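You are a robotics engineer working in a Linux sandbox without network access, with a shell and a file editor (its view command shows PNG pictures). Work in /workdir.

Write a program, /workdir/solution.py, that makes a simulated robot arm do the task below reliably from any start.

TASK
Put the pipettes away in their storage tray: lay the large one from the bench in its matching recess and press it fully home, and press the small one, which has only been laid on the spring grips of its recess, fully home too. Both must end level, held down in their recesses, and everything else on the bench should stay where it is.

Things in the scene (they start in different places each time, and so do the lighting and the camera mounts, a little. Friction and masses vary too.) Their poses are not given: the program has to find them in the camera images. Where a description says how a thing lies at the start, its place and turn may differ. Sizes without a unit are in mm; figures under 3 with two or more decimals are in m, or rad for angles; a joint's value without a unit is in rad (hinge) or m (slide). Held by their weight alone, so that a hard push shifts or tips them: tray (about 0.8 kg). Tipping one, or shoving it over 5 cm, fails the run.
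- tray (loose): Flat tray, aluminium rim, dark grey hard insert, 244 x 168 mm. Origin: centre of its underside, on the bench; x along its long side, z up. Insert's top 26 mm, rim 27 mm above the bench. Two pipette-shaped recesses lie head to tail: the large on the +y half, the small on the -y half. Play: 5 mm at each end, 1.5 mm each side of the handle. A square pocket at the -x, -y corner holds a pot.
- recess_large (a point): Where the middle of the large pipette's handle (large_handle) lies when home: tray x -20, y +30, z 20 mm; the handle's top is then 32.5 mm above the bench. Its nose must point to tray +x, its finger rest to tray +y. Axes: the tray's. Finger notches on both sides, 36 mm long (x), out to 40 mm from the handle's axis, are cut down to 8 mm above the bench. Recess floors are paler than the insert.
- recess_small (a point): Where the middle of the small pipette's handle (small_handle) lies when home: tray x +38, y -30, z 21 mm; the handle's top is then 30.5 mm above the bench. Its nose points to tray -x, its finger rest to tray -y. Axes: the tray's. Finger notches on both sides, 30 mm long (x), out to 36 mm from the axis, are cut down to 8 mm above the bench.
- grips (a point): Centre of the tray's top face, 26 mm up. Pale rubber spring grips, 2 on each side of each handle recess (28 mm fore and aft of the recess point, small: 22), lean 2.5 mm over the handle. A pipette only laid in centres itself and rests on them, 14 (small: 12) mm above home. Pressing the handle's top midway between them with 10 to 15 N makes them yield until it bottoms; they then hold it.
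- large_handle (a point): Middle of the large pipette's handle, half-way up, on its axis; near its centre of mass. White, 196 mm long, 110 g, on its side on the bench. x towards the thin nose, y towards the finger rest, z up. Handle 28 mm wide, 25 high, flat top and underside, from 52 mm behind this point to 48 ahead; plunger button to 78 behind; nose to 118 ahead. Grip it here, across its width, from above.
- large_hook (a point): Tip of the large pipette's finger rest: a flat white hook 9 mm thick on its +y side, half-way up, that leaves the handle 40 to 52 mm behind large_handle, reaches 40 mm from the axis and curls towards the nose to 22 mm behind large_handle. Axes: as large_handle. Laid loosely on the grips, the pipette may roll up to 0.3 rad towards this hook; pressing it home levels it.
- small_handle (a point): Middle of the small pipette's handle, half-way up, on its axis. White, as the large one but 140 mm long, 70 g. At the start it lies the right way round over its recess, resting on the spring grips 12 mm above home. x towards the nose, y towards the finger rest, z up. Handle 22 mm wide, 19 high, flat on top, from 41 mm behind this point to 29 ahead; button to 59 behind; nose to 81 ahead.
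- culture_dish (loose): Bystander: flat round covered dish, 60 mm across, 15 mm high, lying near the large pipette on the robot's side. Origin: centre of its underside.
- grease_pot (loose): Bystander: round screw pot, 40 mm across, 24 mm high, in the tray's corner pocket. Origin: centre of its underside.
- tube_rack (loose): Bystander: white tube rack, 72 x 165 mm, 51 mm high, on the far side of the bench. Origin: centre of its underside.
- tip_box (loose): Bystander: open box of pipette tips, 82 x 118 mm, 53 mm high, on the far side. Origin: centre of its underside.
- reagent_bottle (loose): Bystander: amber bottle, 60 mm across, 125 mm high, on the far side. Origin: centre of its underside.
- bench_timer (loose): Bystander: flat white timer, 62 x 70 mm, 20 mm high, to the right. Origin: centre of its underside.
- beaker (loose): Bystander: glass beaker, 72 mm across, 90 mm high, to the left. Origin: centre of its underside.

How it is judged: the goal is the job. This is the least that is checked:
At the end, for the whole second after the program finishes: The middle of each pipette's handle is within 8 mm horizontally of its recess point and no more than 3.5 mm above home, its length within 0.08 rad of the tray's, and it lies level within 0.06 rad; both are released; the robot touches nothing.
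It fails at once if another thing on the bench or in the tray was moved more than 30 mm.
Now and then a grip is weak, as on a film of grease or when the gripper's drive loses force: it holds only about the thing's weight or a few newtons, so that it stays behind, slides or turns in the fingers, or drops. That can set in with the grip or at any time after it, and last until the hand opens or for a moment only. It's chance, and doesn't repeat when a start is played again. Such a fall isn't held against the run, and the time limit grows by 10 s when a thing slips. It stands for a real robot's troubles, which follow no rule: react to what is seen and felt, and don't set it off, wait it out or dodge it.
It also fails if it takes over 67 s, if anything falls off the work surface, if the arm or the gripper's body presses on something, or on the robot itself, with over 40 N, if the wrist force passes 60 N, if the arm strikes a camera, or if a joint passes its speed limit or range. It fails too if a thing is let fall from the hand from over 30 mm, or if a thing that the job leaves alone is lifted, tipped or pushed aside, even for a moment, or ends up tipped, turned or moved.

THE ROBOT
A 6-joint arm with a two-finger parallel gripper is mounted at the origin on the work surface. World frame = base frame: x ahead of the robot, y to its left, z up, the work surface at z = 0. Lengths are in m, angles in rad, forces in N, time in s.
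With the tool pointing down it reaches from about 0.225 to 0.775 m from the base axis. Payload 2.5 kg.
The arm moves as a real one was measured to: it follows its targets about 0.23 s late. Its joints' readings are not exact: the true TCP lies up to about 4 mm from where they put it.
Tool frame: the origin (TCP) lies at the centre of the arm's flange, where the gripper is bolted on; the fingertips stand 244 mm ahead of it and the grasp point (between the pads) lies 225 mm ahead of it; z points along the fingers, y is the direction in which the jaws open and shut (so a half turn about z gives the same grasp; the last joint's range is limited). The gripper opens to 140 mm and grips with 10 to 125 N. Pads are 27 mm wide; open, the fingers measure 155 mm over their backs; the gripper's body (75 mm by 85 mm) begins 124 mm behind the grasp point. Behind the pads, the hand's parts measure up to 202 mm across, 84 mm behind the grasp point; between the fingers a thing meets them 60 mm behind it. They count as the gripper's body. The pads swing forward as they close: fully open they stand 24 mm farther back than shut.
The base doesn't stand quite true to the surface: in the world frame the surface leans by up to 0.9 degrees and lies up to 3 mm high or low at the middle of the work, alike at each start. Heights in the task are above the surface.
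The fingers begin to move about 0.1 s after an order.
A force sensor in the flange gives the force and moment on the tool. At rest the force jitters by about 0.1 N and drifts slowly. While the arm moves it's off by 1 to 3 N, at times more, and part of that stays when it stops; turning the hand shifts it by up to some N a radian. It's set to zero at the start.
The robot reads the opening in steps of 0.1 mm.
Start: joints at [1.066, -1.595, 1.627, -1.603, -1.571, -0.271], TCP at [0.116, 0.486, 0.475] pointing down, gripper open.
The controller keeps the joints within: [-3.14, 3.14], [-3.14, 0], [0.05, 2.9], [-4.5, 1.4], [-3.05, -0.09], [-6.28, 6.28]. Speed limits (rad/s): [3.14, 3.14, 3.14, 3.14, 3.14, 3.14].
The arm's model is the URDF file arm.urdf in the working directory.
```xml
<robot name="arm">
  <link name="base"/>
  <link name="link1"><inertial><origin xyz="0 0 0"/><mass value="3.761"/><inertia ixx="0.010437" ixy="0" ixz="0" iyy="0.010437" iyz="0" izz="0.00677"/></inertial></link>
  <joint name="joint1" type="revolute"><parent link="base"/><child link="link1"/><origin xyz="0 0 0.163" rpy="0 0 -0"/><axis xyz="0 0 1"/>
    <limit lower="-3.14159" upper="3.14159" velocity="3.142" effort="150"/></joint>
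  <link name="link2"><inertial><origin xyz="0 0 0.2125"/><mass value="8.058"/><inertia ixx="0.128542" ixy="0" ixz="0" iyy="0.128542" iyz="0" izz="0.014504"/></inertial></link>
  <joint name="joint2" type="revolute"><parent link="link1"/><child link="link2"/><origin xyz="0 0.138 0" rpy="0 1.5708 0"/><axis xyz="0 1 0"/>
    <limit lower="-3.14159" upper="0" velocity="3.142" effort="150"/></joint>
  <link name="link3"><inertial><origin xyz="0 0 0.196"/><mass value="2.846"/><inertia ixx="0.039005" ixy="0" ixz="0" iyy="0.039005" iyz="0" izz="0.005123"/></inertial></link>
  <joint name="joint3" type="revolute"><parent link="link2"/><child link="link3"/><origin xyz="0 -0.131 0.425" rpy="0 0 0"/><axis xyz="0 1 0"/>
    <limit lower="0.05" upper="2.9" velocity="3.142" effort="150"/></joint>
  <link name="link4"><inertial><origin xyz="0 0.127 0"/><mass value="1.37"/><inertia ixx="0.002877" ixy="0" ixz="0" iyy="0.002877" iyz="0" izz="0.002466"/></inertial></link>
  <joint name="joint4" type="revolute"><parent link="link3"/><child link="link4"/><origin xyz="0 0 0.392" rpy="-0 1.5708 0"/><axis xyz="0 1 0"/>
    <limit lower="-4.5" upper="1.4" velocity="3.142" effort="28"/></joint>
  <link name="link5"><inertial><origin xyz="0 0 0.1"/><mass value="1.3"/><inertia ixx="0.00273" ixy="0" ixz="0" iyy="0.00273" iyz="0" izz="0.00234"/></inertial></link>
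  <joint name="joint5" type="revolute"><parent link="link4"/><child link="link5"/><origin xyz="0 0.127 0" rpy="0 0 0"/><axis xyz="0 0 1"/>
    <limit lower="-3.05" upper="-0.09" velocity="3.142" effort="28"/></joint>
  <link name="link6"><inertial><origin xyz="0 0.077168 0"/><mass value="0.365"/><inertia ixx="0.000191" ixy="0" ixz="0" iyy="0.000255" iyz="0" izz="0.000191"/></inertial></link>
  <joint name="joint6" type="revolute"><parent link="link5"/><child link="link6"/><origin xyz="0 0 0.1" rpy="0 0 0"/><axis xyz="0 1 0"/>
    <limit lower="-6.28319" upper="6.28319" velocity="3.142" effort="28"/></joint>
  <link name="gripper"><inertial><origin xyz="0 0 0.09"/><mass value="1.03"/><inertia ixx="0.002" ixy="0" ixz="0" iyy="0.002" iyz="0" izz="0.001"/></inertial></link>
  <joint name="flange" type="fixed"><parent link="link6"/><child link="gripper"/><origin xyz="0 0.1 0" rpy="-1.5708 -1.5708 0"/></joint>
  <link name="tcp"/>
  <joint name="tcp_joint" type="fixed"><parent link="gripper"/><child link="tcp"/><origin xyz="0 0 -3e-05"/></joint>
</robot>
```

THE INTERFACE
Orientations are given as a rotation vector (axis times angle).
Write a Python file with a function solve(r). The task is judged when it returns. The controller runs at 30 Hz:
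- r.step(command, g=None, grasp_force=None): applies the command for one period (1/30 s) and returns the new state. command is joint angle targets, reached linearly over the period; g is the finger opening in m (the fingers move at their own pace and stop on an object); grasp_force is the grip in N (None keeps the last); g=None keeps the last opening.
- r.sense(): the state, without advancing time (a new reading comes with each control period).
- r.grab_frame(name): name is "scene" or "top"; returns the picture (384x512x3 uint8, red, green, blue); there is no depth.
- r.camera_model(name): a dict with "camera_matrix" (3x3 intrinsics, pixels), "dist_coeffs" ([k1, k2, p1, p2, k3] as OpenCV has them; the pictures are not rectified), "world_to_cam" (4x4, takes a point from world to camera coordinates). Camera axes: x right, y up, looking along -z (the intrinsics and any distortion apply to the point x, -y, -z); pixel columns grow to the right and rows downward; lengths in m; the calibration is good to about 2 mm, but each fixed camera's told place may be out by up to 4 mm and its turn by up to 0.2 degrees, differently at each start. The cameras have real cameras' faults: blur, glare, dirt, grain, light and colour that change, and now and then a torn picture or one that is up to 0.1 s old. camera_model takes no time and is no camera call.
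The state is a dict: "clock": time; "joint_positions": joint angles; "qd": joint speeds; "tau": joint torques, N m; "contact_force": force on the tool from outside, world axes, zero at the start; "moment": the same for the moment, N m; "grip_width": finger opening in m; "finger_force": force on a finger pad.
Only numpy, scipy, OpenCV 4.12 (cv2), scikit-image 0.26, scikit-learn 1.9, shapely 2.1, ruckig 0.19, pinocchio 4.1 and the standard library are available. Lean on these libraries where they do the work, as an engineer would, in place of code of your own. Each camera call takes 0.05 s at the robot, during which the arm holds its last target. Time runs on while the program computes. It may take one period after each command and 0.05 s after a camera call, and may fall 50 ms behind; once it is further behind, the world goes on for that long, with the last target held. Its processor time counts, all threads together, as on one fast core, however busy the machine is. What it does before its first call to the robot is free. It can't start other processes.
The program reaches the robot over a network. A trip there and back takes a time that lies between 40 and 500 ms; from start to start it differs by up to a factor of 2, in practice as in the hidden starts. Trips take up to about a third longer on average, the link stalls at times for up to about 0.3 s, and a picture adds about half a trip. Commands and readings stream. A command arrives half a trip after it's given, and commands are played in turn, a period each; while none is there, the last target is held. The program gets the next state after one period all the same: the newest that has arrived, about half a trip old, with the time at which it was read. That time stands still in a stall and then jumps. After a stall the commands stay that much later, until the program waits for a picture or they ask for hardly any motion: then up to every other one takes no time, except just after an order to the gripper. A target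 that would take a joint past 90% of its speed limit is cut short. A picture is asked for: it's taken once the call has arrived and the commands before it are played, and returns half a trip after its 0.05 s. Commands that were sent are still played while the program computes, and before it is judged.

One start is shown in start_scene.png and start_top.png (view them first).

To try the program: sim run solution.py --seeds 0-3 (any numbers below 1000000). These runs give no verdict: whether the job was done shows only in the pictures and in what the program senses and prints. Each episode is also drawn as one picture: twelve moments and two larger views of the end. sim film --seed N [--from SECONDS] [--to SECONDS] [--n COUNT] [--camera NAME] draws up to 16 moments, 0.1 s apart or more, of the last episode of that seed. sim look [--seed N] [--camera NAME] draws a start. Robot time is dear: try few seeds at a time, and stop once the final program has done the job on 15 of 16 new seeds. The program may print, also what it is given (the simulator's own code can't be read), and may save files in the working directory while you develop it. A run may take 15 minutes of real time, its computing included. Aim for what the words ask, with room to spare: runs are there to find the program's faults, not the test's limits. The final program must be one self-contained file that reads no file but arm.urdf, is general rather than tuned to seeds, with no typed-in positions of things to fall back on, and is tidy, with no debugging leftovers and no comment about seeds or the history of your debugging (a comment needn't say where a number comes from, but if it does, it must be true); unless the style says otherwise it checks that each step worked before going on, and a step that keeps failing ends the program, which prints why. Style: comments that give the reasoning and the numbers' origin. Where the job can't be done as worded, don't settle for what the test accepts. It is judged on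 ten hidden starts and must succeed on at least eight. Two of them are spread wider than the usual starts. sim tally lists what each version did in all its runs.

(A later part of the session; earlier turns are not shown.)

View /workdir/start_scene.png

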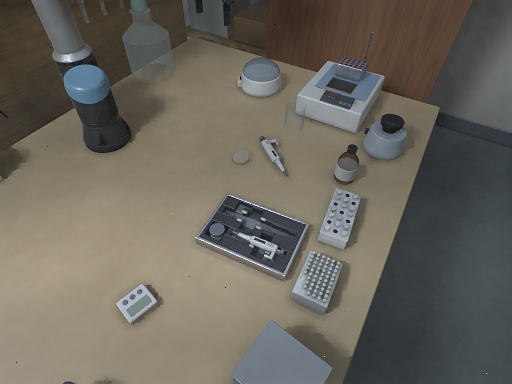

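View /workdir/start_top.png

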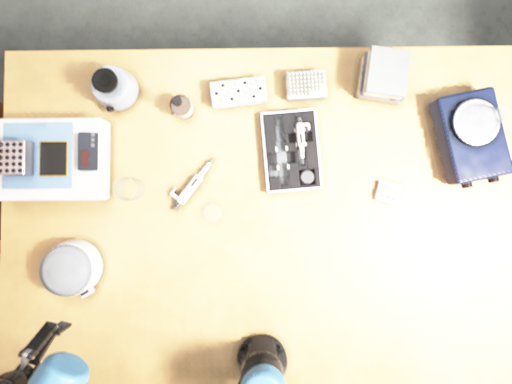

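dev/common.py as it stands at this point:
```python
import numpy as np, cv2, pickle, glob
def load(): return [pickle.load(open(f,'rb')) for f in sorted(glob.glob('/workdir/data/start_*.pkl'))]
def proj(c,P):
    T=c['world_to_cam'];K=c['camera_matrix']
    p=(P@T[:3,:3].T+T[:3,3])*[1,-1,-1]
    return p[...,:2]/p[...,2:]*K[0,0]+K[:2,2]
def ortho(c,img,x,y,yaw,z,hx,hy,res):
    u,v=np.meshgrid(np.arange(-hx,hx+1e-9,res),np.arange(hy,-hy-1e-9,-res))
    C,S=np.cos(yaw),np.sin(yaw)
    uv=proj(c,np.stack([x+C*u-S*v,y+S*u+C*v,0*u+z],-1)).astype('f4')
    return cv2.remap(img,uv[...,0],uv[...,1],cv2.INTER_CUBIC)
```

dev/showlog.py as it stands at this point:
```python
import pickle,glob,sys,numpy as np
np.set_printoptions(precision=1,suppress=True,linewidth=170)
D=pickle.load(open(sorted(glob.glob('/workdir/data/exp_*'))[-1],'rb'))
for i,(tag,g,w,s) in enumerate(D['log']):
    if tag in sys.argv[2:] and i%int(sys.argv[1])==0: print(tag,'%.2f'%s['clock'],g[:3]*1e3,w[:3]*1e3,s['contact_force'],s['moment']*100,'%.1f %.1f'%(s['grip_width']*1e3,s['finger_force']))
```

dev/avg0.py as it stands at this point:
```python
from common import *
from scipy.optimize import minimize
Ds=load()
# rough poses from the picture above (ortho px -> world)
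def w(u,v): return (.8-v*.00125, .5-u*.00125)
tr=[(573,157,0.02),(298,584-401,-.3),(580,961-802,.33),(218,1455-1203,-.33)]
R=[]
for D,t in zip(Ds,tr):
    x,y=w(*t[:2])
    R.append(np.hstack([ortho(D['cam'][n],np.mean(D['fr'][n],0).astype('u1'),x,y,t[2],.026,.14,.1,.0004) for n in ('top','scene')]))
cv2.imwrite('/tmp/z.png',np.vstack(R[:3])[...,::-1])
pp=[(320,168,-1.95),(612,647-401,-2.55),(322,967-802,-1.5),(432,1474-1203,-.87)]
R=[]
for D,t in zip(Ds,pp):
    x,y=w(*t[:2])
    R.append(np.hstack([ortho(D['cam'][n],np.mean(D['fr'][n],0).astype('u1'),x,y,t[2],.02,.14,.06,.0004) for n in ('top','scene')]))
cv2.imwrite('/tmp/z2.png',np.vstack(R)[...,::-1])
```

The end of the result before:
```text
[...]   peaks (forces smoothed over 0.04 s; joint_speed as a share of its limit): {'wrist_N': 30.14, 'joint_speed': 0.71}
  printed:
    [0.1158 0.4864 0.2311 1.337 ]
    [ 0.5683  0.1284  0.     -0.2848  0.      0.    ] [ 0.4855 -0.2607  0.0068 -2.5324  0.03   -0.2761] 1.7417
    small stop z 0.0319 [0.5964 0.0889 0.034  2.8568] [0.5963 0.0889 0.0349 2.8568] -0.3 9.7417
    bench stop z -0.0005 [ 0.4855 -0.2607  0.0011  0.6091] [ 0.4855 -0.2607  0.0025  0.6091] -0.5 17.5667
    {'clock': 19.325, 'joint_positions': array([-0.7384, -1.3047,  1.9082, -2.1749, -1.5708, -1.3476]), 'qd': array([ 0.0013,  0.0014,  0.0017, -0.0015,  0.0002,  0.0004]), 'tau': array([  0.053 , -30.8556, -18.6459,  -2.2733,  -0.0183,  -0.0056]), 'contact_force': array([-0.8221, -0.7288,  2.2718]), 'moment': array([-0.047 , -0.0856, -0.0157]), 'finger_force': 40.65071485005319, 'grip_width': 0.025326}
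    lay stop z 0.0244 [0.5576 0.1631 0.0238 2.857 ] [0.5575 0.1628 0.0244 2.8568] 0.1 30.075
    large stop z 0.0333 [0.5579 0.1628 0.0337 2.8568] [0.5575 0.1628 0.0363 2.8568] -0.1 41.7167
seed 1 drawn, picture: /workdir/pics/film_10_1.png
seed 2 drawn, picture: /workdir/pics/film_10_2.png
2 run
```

View /workdir/pics/film_10_1.png

```bash
cd /workdir/dev; cat > sheet.py <<'E'
from common import *
import sys
R=[]
for f in sorted(glob.glob('/workdir/data/exp_*'))[-2:]:
    D=pickle.load(open(f,'rb')); c=[l for l in D['looks'] if l[0]=='hover'][0][3][:3]
    for n in ('top','scene'):
        u,v=proj(D['cam'][n],c).astype(int)
        R.append(np.hstack([cv2.resize(np.median(fr[n],0).astype('u1')[v-60:v+60,u-60:u+60],None,fx=3.5,fy=3.5,interpolation=cv2.INTER_CUBIC) for t,fr,s,g in D['looks'][2:]]))
cv2.imwrite('/tmp/z.png',np.vstack(R)[...,::-1])
E
python sheet.py; python showlog.py 4 grip lay open large | cut -c1-120; sed -i 's/\[-1\],.rb/[-2],"rb"+'"'"'/; s/"rb"+'"'"''"'"'/"rb"/' showlog.py;  python showlog.py 5 grip carry lay large
```

View /tmp/z.png

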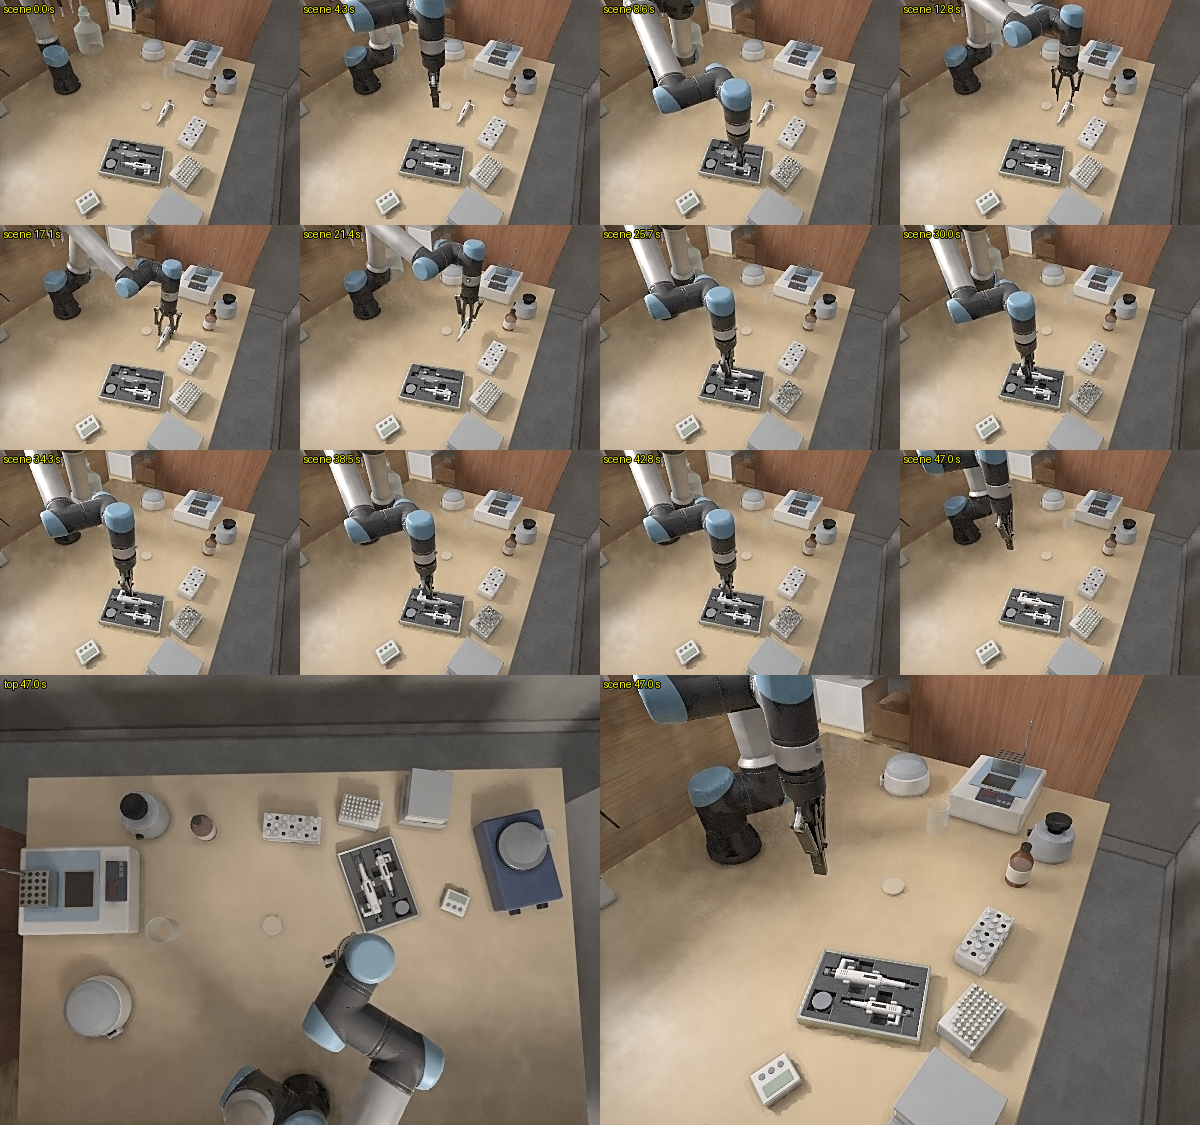

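```text
grip 18.21 [ 485.5 -260.7    6.5] [ 485.5 -260.7    6.2] [-0.6 -0.8 -0.1] [ 0.1 -0.8 -1.5] 55.9 0.0
grip 18.34 [ 485.5 -260.7    6.5] [ 485.5 -260.7    6.4] [-0.3 -0.6 -0.3] [-0.7 -1.8 -2.3] 50.0 0.0
grip 18.47 [ 485.5 -260.7    6.5] [ 485.7 -260.9    6.7] [ 0.2 -0.5  2. ] [  1.4 -23.   -2.1] 25.3 40.7
grip 18.60 [ 485.5 -260.7    6.5] [ 485.7 -260.9    6.7] [-0.5 -0.8  2. ] [-5.3 -6.5 -2.9] 25.3 40.7
grip 18.73 [ 485.5 -260.7    6.5] [ 485.7 -260.9    6.7] [-0.4 -0.8  2.1] [-5.9 -7.5 -1.7] 25.3 40.7
grip 18.86 [ 485.5 -260.7    6.5] [ 485.7 -260.9    6.7] [-0.5 -0.8  2.4] [-6.  -8.8 -1.8] 25.3 40.7
grip 18.97 [ 485.5 -260.7    6.5] [ 485.7 -260.9    6.7] [-0.4 -0.7  2.2] [-6.  -9.  -2.3] 25.3 40.7
grip 18.97 [ 485.5 -260.7    6.5] [ 485.7 -260.9    6.7] [-0.4 -0.7  2.2] [-6.  -9.  -2.3] 25.3 40.7
grip 19.27 [ 485.5 -260.7    6.5] [ 485.7 -260.9    6.7] [-0.6 -1.   2.3] [-5.3 -7.6 -1.3] 25.3 40.7
lay 25.24 [557.5 162.8  42. ] [557.4 162.8  41.9] [-0.3  1.6 -0.5] [-0.2 -1.6  2.1] 25.3 40.3
lay 25.37 [557.5 162.8  42. ] [557.4 162.8  41.9] [-0.5  1.6 -0.5] [-1.4 -1.1  0.9] 25.3 40.3
lay 25.51 [557.5 162.8  42. ] [557.4 162.8  41.9] [-0.6  1.6 -0.5] [-0.5 -1.   1.6] 25.3 40.3
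lay 25.64 [557.5 162.8  42. ] [557.4 162.8  41.9] [-0.5  1.6 -0.6] [ 0.2 -1.7  0.4] 25.3 40.3
lay 25.77 [557.5 162.8  41.5] [557.4 162.8  41.9] [-0.6  1.5 -0.7] [-0.9 -1.6  1.4] 25.3 40.3
lay 25.92 [557.5 162.8  40.8] [557.4 162.8  41.8] [-0.1  1.3 -0.6] [-1.4 -1.   2.3] 25.3 40.3
lay 26.04 [557.5 162.8  40.2] [557.4 162.8  41.4] [-0.5  1.7 -0.7] [-1.  -1.8  2.2] 25.3 40.3
lay 26.18 [557.5 162.8  39.5] [557.4 162.8  40.8] [-0.5  1.3 -0.8] [-1.4 -1.9  1.7] 25.3 40.3
lay 26.31 [557.5 162.8  38.8] [557.4 162.8  40.2] [-0.8  1.2 -0.9] [-1.3 -0.5  3.3] 25.3 40.3
lay 26.37 [557.5 162.8  38.2] [557.4 162.8  39.9] [-0.7  1.5 -1.3] [-2.8 -2.5  1.4] 25.3 40.3
lay 26.57 [557.5 162.8  37.5] [557.4 162.8  38.9] [-0.4  1.3 -1.1] [-2.6 -1.9  2.7] 25.3 40.3
lay 26.71 [557.5 162.8  36.8] [557.4 162.8  38.5] [-0.7  1.3 -1. ] [ 0.2 -1.1  0.8] 25.3 40.3
lay 26.84 [557.5 162.8  36.2] [557.4 162.8  38. ] [-0.7  1.1 -0.7] [ 0.1 -1.3  1.7] 25.3 40.3
lay 26.98 [557.5 162.8  35.5] [557.4 162.8  37.4] [-1.1  1.3 -0.9] [-1.4 -2.5  1.7] 25.3 40.3
lay 27.11 [557.5 162.8  34.8] [557.4 162.8  36.8] [-0.7  1.4 -1. ] [-1.6 -1.8  3.2] 25.3 40.3
lay 27.24 [557.5 162.8  34.2] [557.4 162.8  36.1] [-0.6  1.6 -1.3] [-2.  -1.5  1. ] 25.3 40.3
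lay 27.38 [557.5 162.8  33.5] [557.4 162.8  35.5] [-1.1  1.7 -1. ] [-1.2 -1.2  2.5] 25.3 40.3
lay 27.51 [557.5 162.8  32.8] [557.4 162.8  34.8] [-1.   1.7 -0.6] [-0.8 -2.2  2.2] 25.3 40.3
lay 27.64 [557.5 162.8  32.2] [557.4 162.8  34.1] [-0.5  1.6 -0.6] [-1.3 -1.3  2.2] 25.3 40.3
lay 27.77 [557.5 162.8  31.5] [557.4 162.8  33.5] [-0.5  1.7 -0.7] [-1.4 -0.9  1.9] 25.3 40.3
lay 27.91 [557.5 162.8  30.8] [557.4 162.8  32.8] [-0.7  1.7 -0.1] [-1.1 -1.   1.6] 25.3 40.3
lay 28.04 [557.5 162.8  30.2] [557.4 162.8  32.1] [-0.3  1.4 -0.9] [-1.9 -2.2  3.8] 25.3 40.3
lay 28.17 [557.5 162.8  29.5] [557.4 162.8  31.5] [-0.3  1.9 -0.9] [-0.5 -1.   0.7] 25.3 40.3
lay 28.31 [557.5 162.8  28.8] [557.4 162.8  30.8] [-0.8  1.8 -0.4] [ 6.3 -4.4  2.3] 25.3 40.4
lay 28.44 [557.5 162.8  28.2] [557.5 162.9  30.2] [-0.3  2.3 -0.4] [14.2 -8.7  3. ] 25.3 40.4
lay 28.57 [557.5 162.8  27.5] [557.5 162.9  29.6] [-0.2  2.2  0.2] [ 24.6 -11.3   3.7] 25.3 40.4
lay 28.70 [557.5 162.8  26.8] [557.5 162.9  29. ] [0.1 2.2 0.5] [ 33.4 -14.    4.3] 25.3 40.4
lay 28.84 [557.5 162.8  26.2] [557.6 163.   28.3] [0.3 3.  0.9] [ 48.6 -18.3   3.9] 25.3 40.4
lay 28.98 [557.5 162.8  25.5] [557.6 163.1  27.7] [0.4 3.6 0.8] [ 61.1 -22.5   4.2] 25.3 40.4
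lay 29.11 [557.5 162.8  24.8] [557.6 163.1  27. ] [0.4 3.8 1.2] [ 74.7 -24.7   3.4] 25.3 40.5
lay 29.24 [557.5 162.8  24.2] [557.6 163.1  26.4] [-0.3  3.   1.2] [ 57.5 -22.7   5.7] 25.3 40.4
lay 29.38 [557.5 162.8  23.5] [557.6 163.1  25.7] [0.  3.7 1.6] [ 59.9 -20.7   4.7] 25.3 40.5
lay 29.51 [557.5 162.8  22.8] [557.7 163.1  25.1] [-0.2  3.5  1.8] [ 59.4 -22.5   5.4] 25.3 40.5
lay 29.64 [557.5 162.8  22.2] [557.7 163.1  24.4] [-0.2  3.3  2.3] [ 58.4 -19.2   6.5] 25.3 40.6
lay 29.77 [557.5 162.8  24.4] [557.7 163.1  23.8] [-0.4  3.5  1.9] [ 57.4 -21.5   7.2] 25.3 40.6
lay 29.90 [557.5 162.8  24.4] [557.7 163.1  23.2] [-0.3  3.3  2.2] [ 57.3 -24.7   7.7] 25.3 40.6
lay 30.04 [557.5 162.8  24.4] [557.6 163.1  23.6] [-0.1  3.3 -0.2] [ 61.5 -26.2   7.2] 25.3 40.4
lay 31.14 [557.5 162.8  24.4] [557.6 163.1  24.5] [ 0.1  3.7 -0.3] [ 62.1 -25.7   5.7] 25.3 40.4
open 31.27 [557.5 162.8  24.4] [557.6 163.1  24.5] [ 0.2  3.4 -0.1] [ 62.8 -25.1   5. ] 25.3 40.4
open 31.41 [557.5 162.8  24.4] [557.5 162.8  24.4] [-0.6  1.8  0. ] [-3.5 -1.   2.1] 44.6 0.0
open 31.54 [557.5 162.8  24.4] [557.5 162.8  24.4] [-0.5  1.7 -0. ] [-2.5 -0.4  1.2] 45.0 0.0
open 31.68 [557.5 162.8  24.4] [557.5 162.8  24.4] [-0.6  1.9  0.3] [-2.8 -0.8  2.9] 45.0 0.0
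open 31.82 [557.5 162.8  24.4] [557.5 162.8  24.4] [-0.3  1.7  0. ] [-1.5 -0.7  1.5] 45.0 0.0
open 31.94 [557.5 162.8  24.4] [557.5 162.8  24.4] [-0.5  1.9  0. ] [-2.2 -1.   2.2] 45.0 0.0
open 32.08 [557.5 162.8  27.6] [557.5 162.8  24.4] [-0.4  1.9  0. ] [-1.4 -1.   1.9] 45.0 0.0
open 32.21 [557.5 162.8  44.5] [557.4 162.8  24.9] [-0.6  1.9 -0.5] [-1.7 -2.7  2.2] 45.0 0.0
open 32.34 [557.5 162.8  63.8] [557.3 162.8  30.4] [ 0.1  2.9 -0.2] [-2.9  0.1  1.5] 45.0 0.0
open 32.48 [557.5 162.8  69.9] [557.6 162.8  44.1] [-0.5  1.7 -0.4] [-3.  -1.3  2.8] 45.0 0.0
open 32.61 [557.5 162.8  70. ] [557.9 162.8  58.4] [-0.7  1.4  0.4] [-1.9 -0.6  2.9] 45.0 0.0
open 32.74 [557.5 162.8  70. ] [557.8 162.8  65.9] [-0.9  1.5 -0.1] [-2.5  0.2  1.2] 42.7 0.0
open 32.88 [557.5 162.8  70. ] [557.6 162.8  68.7] [-1.   1.8 -0.7] [-2.1 -1.3  1.6] 8.1 0.0
open 33.01 [557.5 162.8  70. ] [557.6 162.8  69.5] [-0.4  1.3 -0.6] [-2.2 -0.6  1.7] 0.0 0.0
open 33.14 [557.5 162.8  70. ] [557.5 162.8  69.9] [-0.4  1.5 -0.7] [-2.1  0.   1.2] 0.0 0.0
open 33.27 [557.5 162.8  70. ] [557.5 162.8  69.9] [-0.8  1.6 -0.3] [-1.5 -1.6  2.5] 0.0 0.0
open 34.19 [557.5 162.8  70. ] [557.5 162.8  70. ] [-0.6  1.7 -0.3] [-2.2 -0.   2.1] 0.0 0.0
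open 34.33 [557.5 162.8  68.7] [557.5 162.8  70. ] [-0.7  1.8 -0.4] [-2.6  0.2  1.8] 0.0 0.0
open 34.46 [557.5 162.8  59.7] [557.5 162.8  69.8] [-0.6  1.4 -0.1] [-3.2  1.   1.2] 0.0 0.0
open 34.59 [557.5 162.8  55. ] [557.6 162.8  67. ] [-1.   2.6  0.1] [-2.2 -2.1  2.2] 0.0 0.0
large 34.73 [557.5 162.8  55. ] [557.6 162.8  62.4] [-0.3  1.5  0.5] [-1.5 -0.9  2. ] 0.0 0.0
large 34.86 [557.5 162.8  55. ] [557.5 162.8  58.2] [-0.4  1.4  0.2] [-2.2 -0.   2.3] 0.0 0.0
large 34.99 [557.5 162.8  55. ] [557.5 162.8  56.1] [-1.   2.2  0.6] [-0.2 -2.3  2.6] 0.0 0.0
large 35.12 [557.5 162.8  55. ] [557.5 162.8  55.4] [-0.7  1.8 -0.1] [-1.8 -0.7  2.4] 0.0 0.0
large 35.26 [557.5 162.8  54.5] [557.5 162.8  55.1] [-0.3  1.6  0.3] [-0.7 -1.1  1.8] 0.0 0.0
large 35.39 [557.5 162.8  53.9] [557.5 162.8  54.9] [-0.8  1.9  0.4] [-0.9 -1.9  2.4] 0.0 0.0
large 35.52 [557.5 162.8  53.4] [557.5 162.8  54.5] [-0.7  1.7  0.5] [-1.8 -0.9  1.6] 0.0 0.0
large 35.66 [557.5 162.8  52.9] [557.5 162.8  54. ] [-0.7  1.9  0.2] [-1.3 -0.2  0.1] 0.0 0.0
large 35.79 [557.5 162.8  52.3] [557.5 162.8  53.5] [-0.2  1.9  0.6] [-0.8 -1.3  1.6] 0.0 0.0
large 35.92 [557.5 162.8  51.8] [557.5 162.8  52.9] [-0.3  1.6  0.3] [-1.5 -0.2  0.8] 0.0 0.0
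large 36.06 [557.5 162.8  51.3] [557.5 162.8  52.4] [-0.6  1.9  0.5] [-1.6  0.7  2. ] 0.0 0.0
large 36.19 [557.5 162.8  50.7] [557.5 162.8  51.9] [-0.7  2.   0.7] [-1.3 -1.7  1.2] 0.0 0.0
large 36.33 [557.5 162.8  50.2] [557.5 162.8  51.4] [-0.8  2.1  0.5] [-2.5 -1.5  2. ] 0.0 0.0
large 36.45 [557.5 162.8  49.7] [557.5 162.8  50.9] [-1.   1.5  0.3] [-1.2 -0.6  2.1] 0.0 0.0
large 36.58 [557.5 162.8  49.1] [557.5 162.8  50.4] [-0.6  1.7  0.3] [-0.9 -2.2  2. ] 0.0 0.0
large 36.73 [557.5 162.8  48.6] [557.5 162.8  49.8] [-0.8  1.5  0.5] [-1.2 -0.8  1. ] 0.0 0.0
large 36.86 [557.5 162.8  48.1] [557.5 162.8  49.2] [-0.5  1.7  0.3] [-1.1 -1.1  1.7] 0.0 0.0
large 36.98 [557.5 162.8  47.5] [557.5 162.8  48.7] [-0.5  1.8  0.5] [-1.  -1.3  1.2] 0.0 0.0
large 37.12 [557.5 162.8  47. ] [557.5 162.8  48.2] [-0.2  1.8  0.6] [-2.  -1.1  1.4] 0.0 0.0
large 37.25 [557.5 162.8  46.5] [557.5 162.8  47.7] [-0.4  1.8  0.3] [-2.  -1.2  0.7] 0.0 0.0
large 37.39 [557.5 162.8  45.9] [557.5 162.8  47.1] [-0.5  2.3  0.6] [-1.2 -1.3  1.5] 0.0 0.0
large 37.52 [557.5 162.8  45.4] [557.5 162.8  46.6] [-0.4  1.8  0.6] [-1.7 -0.8  2.4] 0.0 0.0
large 37.59 [557.5 162.8  44.9] [557.5 162.8  46.3] [-0.4  1.5  0.7] [-1.3 -0.3  0.8] 0.0 0.0
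large 37.59 [557.5 162.8  44.3] [557.5 162.8  46.3] [-0.4  1.5  0.7] [-1.3 -0.3  0.8] 0.0 0.0
large 37.92 [557.5 162.8  43.8] [557.5 162.8  45.3] [-0.4  1.2  0.8] [-0.6 -1.4  1.9] 0.0 0.0
large 38.06 [557.5 162.8  43.3] [557.5 162.8  45. ] [-0.5  2.1  1.3] [-0.3  3.2  1.6] 0.0 0.4
large 38.19 [557.5 162.8  42.7] [557.6 162.8  44.6] [-0.8  2.1  1.5] [10.3 10.3  1.9] 0.0 0.7
large 38.33 [557.5 162.8  42.2] [557.6 162.8  44.2] [-0.5  1.8  1.9] [ 3.6 -0.   2.9] 0.0 0.7
large 38.46 [557.5 162.8  41.7] [557.7 162.8  43.7] [-0.4  1.7  2.2] [ 4.5 -1.5  1.8] 0.0 0.9
large 38.59 [557.5 162.8  41.1] [557.7 162.8  43.1] [-0.2  1.9  2.6] [ 2.3 -4.3  3.2] 0.0 1.0
large 38.73 [557.5 162.8  40.6] [557.7 162.8  42.6] [-0.7  1.9  2.6] [ 4.2 -1.   1.4] 0.0 1.1
large 38.86 [557.5 162.8  40.1] [557.7 162.8  42.1] [-0.7  2.2  2.3] [ 6.  -4.6  3.2] 0.0 0.9
large 38.99 [557.5 162.8  39.5] [557.7 162.8  41.5] [-0.3  2.   1.9] [ 3.8 -7.9  2. ] 0.0 0.8
large 39.12 [557.5 162.8  39. ] [557.7 162.8  41. ] [0.  2.1 1.3] [  1.3 -15.6   1.5] 0.0 0.6
large 39.26 [557.5 162.8  38.5] [557.6 162.8  40.4] [-0.9  2.1  1.4] [2.2 3.5 3.2] -0.0 0.6
large 39.39 [557.5 162.8  37.9] [557.6 162.8  39.9] [-0.5  1.8  1.5] [  2.1 -12.2   2.2] 0.0 0.5
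large 39.52 [557.5 162.8  37.4] [557.6 162.8  39.3] [-0.4  1.5  1. ] [ -0.3 -11.2   0.7] 0.0 0.3
large 39.66 [557.5 162.8  36.9] [557.6 162.8  38.7] [-0.4  1.3  0.2] [-2.3 -4.   2. ] -0.0 0.1
large 39.79 [557.5 162.8  36.3] [557.5 162.8  38.2] [-0.5  1.8  0.5] [-1.7 -1.7  2.3] 0.0 0.0
large 39.92 [557.5 162.8  35.8] [557.5 162.8  37.6] [-0.8  1.8  0.4] [-1.9 -1.5  2.5] 0.0 0.0
large 40.06 [557.5 162.8  35.3] [557.5 162.8  37.1] [-1.   1.7  0.4] [-1.1 -1.8  2. ] 0.0 0.0
large 40.19 [557.5 162.8  34.7] [557.5 162.8  36.6] [-0.5  1.5  0.4] [-1.4 -1.   1.5] 0.0 0.0
large 40.33 [557.5 162.8  34.2] [557.5 162.8  36. ] [-0.3  1.8  0.4] [-1.1 -1.3  0.7] 0.0 0.0
large 40.46 [557.5 162.8  33.7] [557.5 162.8  35.5] [-0.4  1.9  0.2] [-1.2 -0.8  2.2] 0.0 0.0
large 40.58 [557.5 162.8  33.1] [557.5 162.8  35. ] [-0.7  1.4  0.1] [-0.9 -0.8  2.3] 0.0 0.0
large 40.73 [557.5 162.8  32.6] [557.5 162.8  34.4] [-0.8  1.8  0.2] [-1.9 -0.6  1.3] 0.0 0.0
large 40.86 [557.5 162.8  32.1] [557.5 162.8  33.9] [-0.5  1.6  0.4] [-1.  -1.5  1.9] 0.0 0.0
large 40.98 [557.5 162.8  31.5] [557.6 162.8  33.5] [-2.4  1.9  5.2] [-5.6 62.1  1.6] 0.0 2.5
large 41.12 [557.5 162.8  31. ] [557.8 162.9  33.4] [-4.4  1.8 11.5] [ -8.7 125.9   2.3] 0.0 5.6
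large 41.26 [557.5 162.8  30.5] [558.  162.9  33.3] [-5.6  1.4 17.4] [-13.3 165.5   3.4] 0.0 8.4
large 41.39 [557.5 162.8  36.3] [558.3 162.9  33.2] [-7.1  1.3 22.6] [-21.  204.7   3.1] 0.0 11.3
large 41.52 [557.5 162.8  36.3] [558.6 162.9  33.1] [-8.   0.8 28.3] [-27.9 243.5   5.9] 0.0 14.1
large 41.65 [557.5 162.8  36.3] [558.6 162.9  33.4] [1.2 1.4 6. ] [-16.4 -67.7   2.1] 0.0 2.9
grip 18.98 [597.1  98.1   6.5] [597.1  98.1   5.9] [-5.4  5.2 -0.2] [  2.6   2.1 -10.2] 55.9 0.0
grip 19.15 [597.1  98.1   6.5] [597.1  98.1   6.3] [-5.3  4.9 -0.6] [ 1.6  1.1 -9.8] 55.9 0.0
grip 19.31 [597.1  98.1   6.5] [597.3  98.1   6.7] [-3.6  5.4 -1.3] [  9.9 -30.4  -9.6] 25.2 40.9
grip 19.48 [597.1  98.1   6.5] [597.2  98.1   6.7] [-4.9  5.1  1.3] [  3.8  -3.7 -10.2] 25.2 41.2
grip 19.64 [597.1  98.1   6.5] [597.1  98.1   6.5] [-5.   5.   0.4] [  4.   -2.  -10.6] 26.5 20.1
grip 19.81 [597.1  98.1   6.5] [597.1  98.1   6.5] [-5.1  5.1  0.4] [  1.9  -2.1 -11.1] 26.6 19.8
grip 19.97 [597.1  98.1   6.5] [597.1  98.1   6.5] [-5.   5.6  0.3] [ 1.2 -3.  -9.3] 26.6 19.8
grip 20.15 [597.1  98.1   6.5] [597.1  98.1   6.5] [-5.3  5.2  0.1] [  2.   -2.6 -11.1] 26.6 19.8
carry 20.29 [597.1  98.1  12.6] [597.1  98.1   6.5] [-5.1  5.5  0.1] [  2.3  -1.6 -12. ] 26.6 19.8
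carry 20.48 [597.1  98.1  41.5] [596.8  98.1   7.4] [-5.2  5.2 -2.7] [  1.2   1.9 -10.9] 26.6 19.7
carry 20.64 [597.1  98.1  69.6] [596.8  98.1  18.4] [-6.2  5.7 -2.6] [  3.2   2.5 -10.6] 26.6 19.7
carry 20.81 [597.1  98.1  75. ] [597.3  98.1  43.2] [-6.2  4.9 -1.7] [  4.   -0.2 -10.9] 26.6 19.7
carry 20.98 [597.1  98.1  75. ] [597.5  98.1  64.2] [-5.3  5.3 -0.8] [  2.1   2.5 -10.3] 26.6 19.7
carry 21.14 [597.1  98.1  75. ] [597.2  98.1  72.1] [-5.5  5.3 -2.1] [  3.4   2.6 -10.1] 26.6 19.7
carry 21.32 [597.1  98.1  75. ] [597.   98.2  74.2] [-5.7  5.3 -1.5] [  1.9   1.8 -11.1] 26.6 19.7
carry 21.48 [597.   97.9  75. ] [597.   98.1  74.7] [-5.5  5.6 -1.8] [  2.5   3.3 -11. ] 26.6 19.7
carry 21.65 [596.4  89.   75. ] [597.   98.1  74.8] [-5.4  5.7 -1.6] [ 3.7  1.1 -9.8] 26.6 19.7
carry 21.81 [594.5  64.1  75. ] [596.8  96.2  74.9] [-5.4  6.2 -0.8] [ 11.9   2.1 -10.3] 26.6 19.7
carry 21.98 [592.3  35.6  75. ] [596.   84.4  74.9] [-6.   5.2 -1.8] [ 12.3   4.  -10.6] 26.6 19.7
carry 22.14 [590.2   7.2  75. ] [594.5  61.9  74.9] [-4.8  6.3 -2.2] [ 5.1  3.1 -9.2] 26.6 19.7
carry 22.32 [588.1 -21.2  75. ] [592.5  33.7  74.9] [-5.   2.9 -1.2] [ 2.3  1.5 -8.7] 26.6 19.7
carry 22.48 [585.9 -49.6  75. ] [590.4   5.7  74.9] [-6.2  2.5 -0.5] [ 0.1  2.2 -6.5] 26.6 19.7
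carry 22.64 [583.8 -78.   75. ] [588.4 -21.2  74.9] [-6.9  0.9  0.2] [ 1.1  3.4 -5.8] 26.6 19.7
carry 22.81 [ 581.6 -106.4   75. ] [586.3 -49.5  74.9] [-5.6  2.8 -1. ] [ 2.   2.2 -5. ] 26.6 19.7
carry 22.98 [ 579.5 -134.8   75. ] [584.2 -77.9  74.9] [-4.6  2.   0.1] [ 0.2  1.9 -4.1] 26.6 19.7
carry 23.13 [ 577.4 -163.2   75. ] [ 582.1 -104.9   74.9] [-6.4  1.6 -3.2] [-1.6  2.4 -3.3] 26.6 19.7
carry 23.32 [ 575.3 -190.5   75. ] [ 579.8 -136.1   74.9] [-5.8  1.2 -0.3] [ 0.1  2.  -2.7] 26.6 19.7
carry 23.48 [ 574.2 -205.    75. ] [ 577.6 -164.3   74.9] [-4.4 -0.7 -2.4] [-4.4  1.8 -0.4] 26.6 19.7
carry 23.64 [ 574.1 -206.3   75. ] [ 575.8 -187.5   74.9] [-5.3 -0.5 -1.9] [-12.    2.2   0.5] 26.6 19.7
carry 23.81 [ 574.1 -206.3   65.4] [ 574.6 -200.6   74.8] [-3.7 -1.4 -1.3] [-8.8  1.1  0.6] 26.6 19.7
carry 23.98 [ 574.1 -206.3   45.8] [ 574.3 -205.    72.8] [-3.2  0.8 -0.2] [-2.4  1.8  1.4] 26.6 19.7
carry 24.14 [ 574.1 -206.3   42. ] [ 574.3 -206.    61.7] [-4.4  0.4 -0.3] [-2.5 -0.6  1. ] 26.6 19.7
carry 24.30 [ 574.1 -206.3   42. ] [ 574.  -206.1   49.2] [-2.9 -0.9 -1.1] [-1.7  0.6 -0.1] 26.6 19.7
carry 24.48 [ 574.1 -206.3   42. ] [ 574.  -206.2   43.5] [-3.1 -0.2 -1.2] [-3.3  0.7 -0.5] 26.6 19.7
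carry 24.65 [ 574.1 -206.3   42. ] [ 574.  -206.2   42.3] [-3.5  0.  -1.1] [-1.5 -0.7 -1.5] 26.6 19.7
lay 25.90 [ 574.1 -206.3   42. ] [ 574.  -206.2   41.9] [-3.5 -0.3 -0.6] [-2.   2.2  0.7] 26.6 19.7
lay 26.07 [ 574.1 -206.3   42. ] [ 574.  -206.2   41.9] [-3.3 -0.3 -0.7] [-1.3 -0.6 -0.8] 26.6 19.7
lay 26.24 [ 574.1 -206.3   42. ] [ 574.  -206.2   41.9] [-3.3 -0.3 -0.9] [-2.5 -0.6 -1.1] 26.6 19.7
lay 26.40 [ 574.1 -206.3   41.7] [ 574.  -206.2   41.9] [-3.2 -0.2 -0.8] [-1.1  2.2 -0.3] 26.6 19.7
lay 26.58 [ 574.1 -206.3   40.8] [ 574.  -206.2   41.8] [-3.4 -0.2 -0.8] [-1.9  0.1 -0.8] 26.6 19.7
lay 26.74 [ 574.1 -206.3   40. ] [ 574.  -206.2   41.4] [-3.5 -0.6 -0.8] [-3.7  0.9 -0.6] 26.6 19.7
lay 26.80 [ 574.1 -206.3   39.2] [ 574.  -206.2   41.1] [-3.8 -0.7 -0.5] [-1.8 -0.9 -1.9] 26.6 19.7
lay 27.07 [ 574.1 -206.3   38.3] [ 574.  -206.2   40. ] [-3.5 -0.1 -1. ] [-0.8  1.1 -1. ] 26.6 19.7
lay 27.24 [ 574.1 -206.3   37.5] [ 574.  -206.2   39.4] [-3.6 -0.2 -0.8] [-1.2  0.3 -0.9] 26.6 19.7
lay 27.40 [ 574.1 -206.3   36.7] [ 574.  -206.2   38.7] [-3.5 -0.2 -1. ] [-1.1  1.2 -0.9] 26.6 19.7
lay 27.57 [ 574.1 -206.3   35.8] [ 574.  -206.2   37.9] [-3.9 -0.4 -1. ] [-1.8 -0.2 -0.4] 26.6 19.7
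lay 27.74 [ 574.1 -206.3   35. ] [ 574.  -206.2   37. ] [-3.8 -0.5 -0.4] [-0.6  0.4 -0.2] 26.6 19.7
lay 27.92 [ 574.1 -206.3   34.2] [ 574.  -206.2   36.2] [-3.8 -0.3 -1. ] [-1.7  0.4 -1.2] 26.6 19.7
lay 28.08 [ 574.1 -206.3   33.3] [ 574.  -206.2   35.3] [-3.3 -0.2 -0.7] [-1.1  1.6 -0.2] 26.6 19.7
lay 28.23 [ 574.1 -206.3   32.5] [ 574.  -206.2   34.6] [-3.2 -0.4 -0.8] [-1.9 -0.5  0.4] 26.6 19.7
lay 28.41 [ 574.1 -206.3   31.7] [ 574.  -206.2   33.7] [-3.2 -0.9 -0.6] [-9.7 -2.3 -1.9] 26.6 19.7
lay 28.57 [ 574.1 -206.3   30.8] [ 574.2 -206.4   33.1] [-3.2 -1.6  0.8] [-34.9  -9.1  -1. ] 26.6 19.8
lay 28.74 [ 574.1 -206.3   30. ] [ 574.3 -206.5   32.3] [-3.2 -1.9  1.4] [-59.4 -16.4  -0.5] 26.6 19.9
lay 28.91 [ 574.1 -206.3   29.2] [ 574.3 -206.7   31.6] [-2.9 -2.7  1.9] [-74.9 -21.   -0.8] 26.6 20.1
lay 29.07 [ 574.1 -206.3   28.3] [ 574.3 -206.6   30.7] [-2.9 -2.1  1.4] [-62.  -17.8  -0.4] 26.6 20.1
lay 29.24 [ 574.1 -206.3   27.5] [ 574.3 -206.6   29.8] [-3.  -1.6  0.5] [-60.9 -19.3  -1.3] 26.6 20.0
lay 29.42 [ 574.1 -206.3   26.7] [ 574.2 -206.6   29. ] [-3.1 -1.9  0.7] [-60.5 -18.8  -2.4] 26.6 20.0
lay 29.57 [ 574.1 -206.3   25.8] [ 574.2 -206.6   28.2] [-2.7 -2.2  0.7] [-60.6 -20.4  -1.1] 26.6 20.0
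lay 29.75 [ 574.1 -206.3   25. ] [ 574.2 -206.6   27.3] [-3.  -2.2  0.9] [-58.2 -17.2  -0.5] 26.6 20.0
lay 29.91 [ 574.1 -206.3   24.2] [ 574.2 -206.6   26.5] [-2.9 -2.3  1.2] [-58.7 -18.2  -1.6] 26.6 20.0
lay 30.07 [ 574.1 -206.3   23.3] [ 574.3 -206.6   25.7] [-3.2 -2.2  2.3] [-57.7 -11.8   0.3] 26.6 20.1
lay 30.24 [ 574.1 -206.3   25.7] [ 574.3 -206.6   24.9] [-3.3 -1.5  2.2] [-56.2 -11.2   0.6] 26.6 20.3
lay 30.42 [ 574.1 -206.3   25.7] [ 574.2 -206.5   24.5] [-2.5 -1.7 -0.3] [-59.1 -29.3  -0.4] 26.6 20.1
lay 31.63 [ 574.1 -206.3   25.7] [ 574.2 -206.6   25.8] [-2.9 -1.9 -0.1] [-64.2 -23.2  -0.8] 26.6 20.1
large 35.56 [ 574.1 -206.3   55. ] [ 574.2 -206.3   62.1] [-3.1 -0.6  0.5] [ 0.1 -0.3 -0.6] 0.0 0.0
large 35.74 [ 574.1 -206.3   55. ] [ 574.1 -206.2   56.8] [-3.7 -0.5  0.3] [-1.4  0.1  0.1] 0.0 0.0
large 35.92 [ 574.1 -206.3   55. ] [ 574.1 -206.3   55.4] [-3.9 -0.4  0.7] [-1.1 -0.5 -0.1] 0.0 0.0
large 36.08 [ 574.1 -206.3   54.5] [ 574.1 -206.3   55.1] [-3.6 -0.4  0.9] [-1.4 -1.5 -0.1] 0.0 0.0
large 36.24 [ 574.1 -206.3   53.8] [ 574.1 -206.3   54.9] [-3.9 -0.3  0.8] [-0.6  0.3 -0.7] 0.0 0.0
large 36.40 [ 574.1 -206.3   53.1] [ 574.1 -206.3   54.4] [-3.8 -0.6  0.8] [-0.8  0.6 -0.2] 0.0 0.0
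large 36.58 [ 574.1 -206.3   52.5] [ 574.1 -206.3   53.8] [-3.7 -0.6  0.6] [-1.1  2.6 -1.5] 0.0 0.0
large 36.73 [ 574.1 -206.3   51.8] [ 574.1 -206.3   53.2] [-3.7 -0.5  0.6] [-2.6  0.7 -1.1] 0.0 0.0
large 36.91 [ 574.1 -206.3   51.1] [ 574.1 -206.3   52.5] [-3.8 -0.8  0.9] [-0.9  0.4 -0.6] 0.0 0.0
large 37.08 [ 574.1 -206.3   50.5] [ 574.1 -206.3   51.8] [-3.8 -0.7  0.8] [-0.6  0.7 -1.6] 0.0 0.0
large 37.24 [ 574.1 -206.3   49.8] [ 574.1 -206.3   51.1] [-3.6 -0.6  0.6] [-0.4  0.3 -1.3] 0.0 0.0
large 37.40 [ 574.1 -206.3   49.1] [ 574.1 -206.3   50.5] [-3.3 -0.2  0.6] [-0.9 -0.1 -0.3] 0.0 0.0
large 37.58 [ 574.1 -206.3   48.5] [ 574.1 -206.3   49.8] [-3.4 -0.5  0.3] [-0.7  0.6 -2.1] 0.0 0.0
large 37.74 [ 574.1 -206.3   47.8] [ 574.1 -206.3   49.1] [-3.5 -0.5  0.3] [-2.3  1.3 -1.9] 0.0 0.0
large 37.91 [ 574.1 -206.3   47.1] [ 574.1 -206.3   48.5] [-3.5 -0.1  0.6] [-2.1  0.5  0.6] 0.0 0.0
large 38.07 [ 574.1 -206.3   46.5] [ 574.1 -206.3   47.8] [-3.7 -0.2  0.3] [-1.4  0.2 -0.9] 0.0 0.0
large 38.24 [ 574.1 -206.3   45.8] [ 574.1 -206.3   47.2] [-3.3 -0.4  0.2] [-1.3  0.8 -0. ] 0.0 0.0
large 38.40 [ 574.1 -206.3   45.1] [ 574.2 -206.3   46.6] [-3.4 -0.4  1.6] [11.1  0.5 -1.1] 0.0 0.6
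large 38.57 [ 574.1 -206.3   44.5] [ 574.2 -206.2   46. ] [-3.2 -0.   1.8] [23.9 -3.9 -0.4] 0.0 0.6
large 38.74 [ 574.1 -206.3   43.8] [ 574.2 -206.2   45.3] [-3.8  0.4  2.4] [31.   0.6 -0.1] 0.0 0.8
large 38.91 [ 574.1 -206.3   43.1] [ 574.2 -206.2   44.6] [-3.6  0.6  2. ] [26.4  3.5 -1.5] 0.0 0.7
large 38.92 [ 574.1 -206.3   42.5] [ 574.2 -206.2   44.6] [-4.   0.6  2.3] [33.2  9.9 -0.3] 0.0 0.9
large 39.25 [ 574.1 -206.3   41.8] [ 574.2 -206.2   43.4] [-3.7  0.7  2.1] [32.   6.8  0.2] 0.0 0.7
large 39.41 [ 574.1 -206.3   41.1] [ 574.2 -206.2   43.1] [-4.   0.5  1.9] [26.3  7.8 -0.1] 0.0 0.6
large 39.57 [ 574.1 -206.3   40.5] [ 574.2 -206.2   42.7] [-3.9  0.5  1.8] [24.4  3.5 -1.6] 0.0 0.6
large 39.74 [ 574.1 -206.3   39.8] [ 574.2 -206.2   42. ] [-3.9  0.2  1.2] [11.7  3.6  0.5] 0.0 0.2
large 39.85 [ 574.1 -206.3   39.1] [ 574.2 -206.2   41.5] [-3.9 -0.1  0.8] [ 3.5  1.4 -0.8] 0.0 0.2
large 40.08 [ 574.1 -206.3   38.5] [ 574.2 -206.2   40.6] [-4.  -0.4  0.6] [3.9 1.8 0. ] 0.0 0.1
large 40.24 [ 574.1 -206.3   37.8] [ 574.2 -206.3   40. ] [-3.3 -0.2  0.9] [-0.2 -7.  -0.7] 0.0 0.1
large 40.41 [ 574.1 -206.3   37.1] [ 574.1 -206.3   39.3] [-3.8 -0.5  0.8] [-0.5  0.7  0.8] 0.0 0.0
large 40.56 [ 574.1 -206.3   36.5] [ 574.1 -206.3   38.7] [-3.6 -0.7  0.5] [-0.4  0.2  0.1] 0.0 0.0
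large 40.73 [ 574.1 -206.3   35.8] [ 574.1 -206.3   38. ] [-3.8 -0.5  0.4] [-0.1  1.2 -1.1] 0.0 0.0
large 40.91 [ 574.1 -206.3   35.1] [ 574.1 -206.3   37.3] [-3.4 -0.1  0.9] [-2.   0.7 -0.9] 0.0 0.0
large 41.08 [ 574.1 -206.3   34.5] [ 574.1 -206.3   36.6] [-3.7 -0.3  0.8] [-1.5  0.8 -1. ] 0.0 0.0
large 41.24 [ 574.1 -206.3   33.8] [ 574.1 -206.3   35.9] [-3.6 -0.5  0.4] [-1.5  1.   0. ] 0.0 0.0
large 41.42 [ 574.1 -206.3   33.1] [ 574.1 -206.3   35.2] [-4.  -0.5  0.9] [-1.8 -1.  -0.8] 0.0 0.0
large 41.57 [ 574.1 -206.3   32.5] [ 574.2 -206.4   34.9] [-5.7  0.3  6.8] [21.  58.9  0.1] -0.0 2.8
large 41.73 [ 574.1 -206.3   31.8] [ 574.4 -206.5   34.7] [-7.8  1.  13.4] [ 47.5 120.6   1.7] 0.0 6.3
large 41.91 [ 574.1 -206.3   37.6] [ 574.7 -206.7   34.6] [-9.4  1.7 20.5] [ 80.  170.3   1.5] 0.0 9.9
large 42.08 [ 574.1 -206.3   37.6] [ 574.9 -206.8   34.5] [-10.9   2.8  27.5] [109.1 219.    1. ] 0.0 13.3
large 42.24 [ 574.1 -206.3   37.6] [ 575.2 -207.    34.4] [-12.3   3.6  33.3] [140.4 263.3   0.9] 0.0 16.5
```

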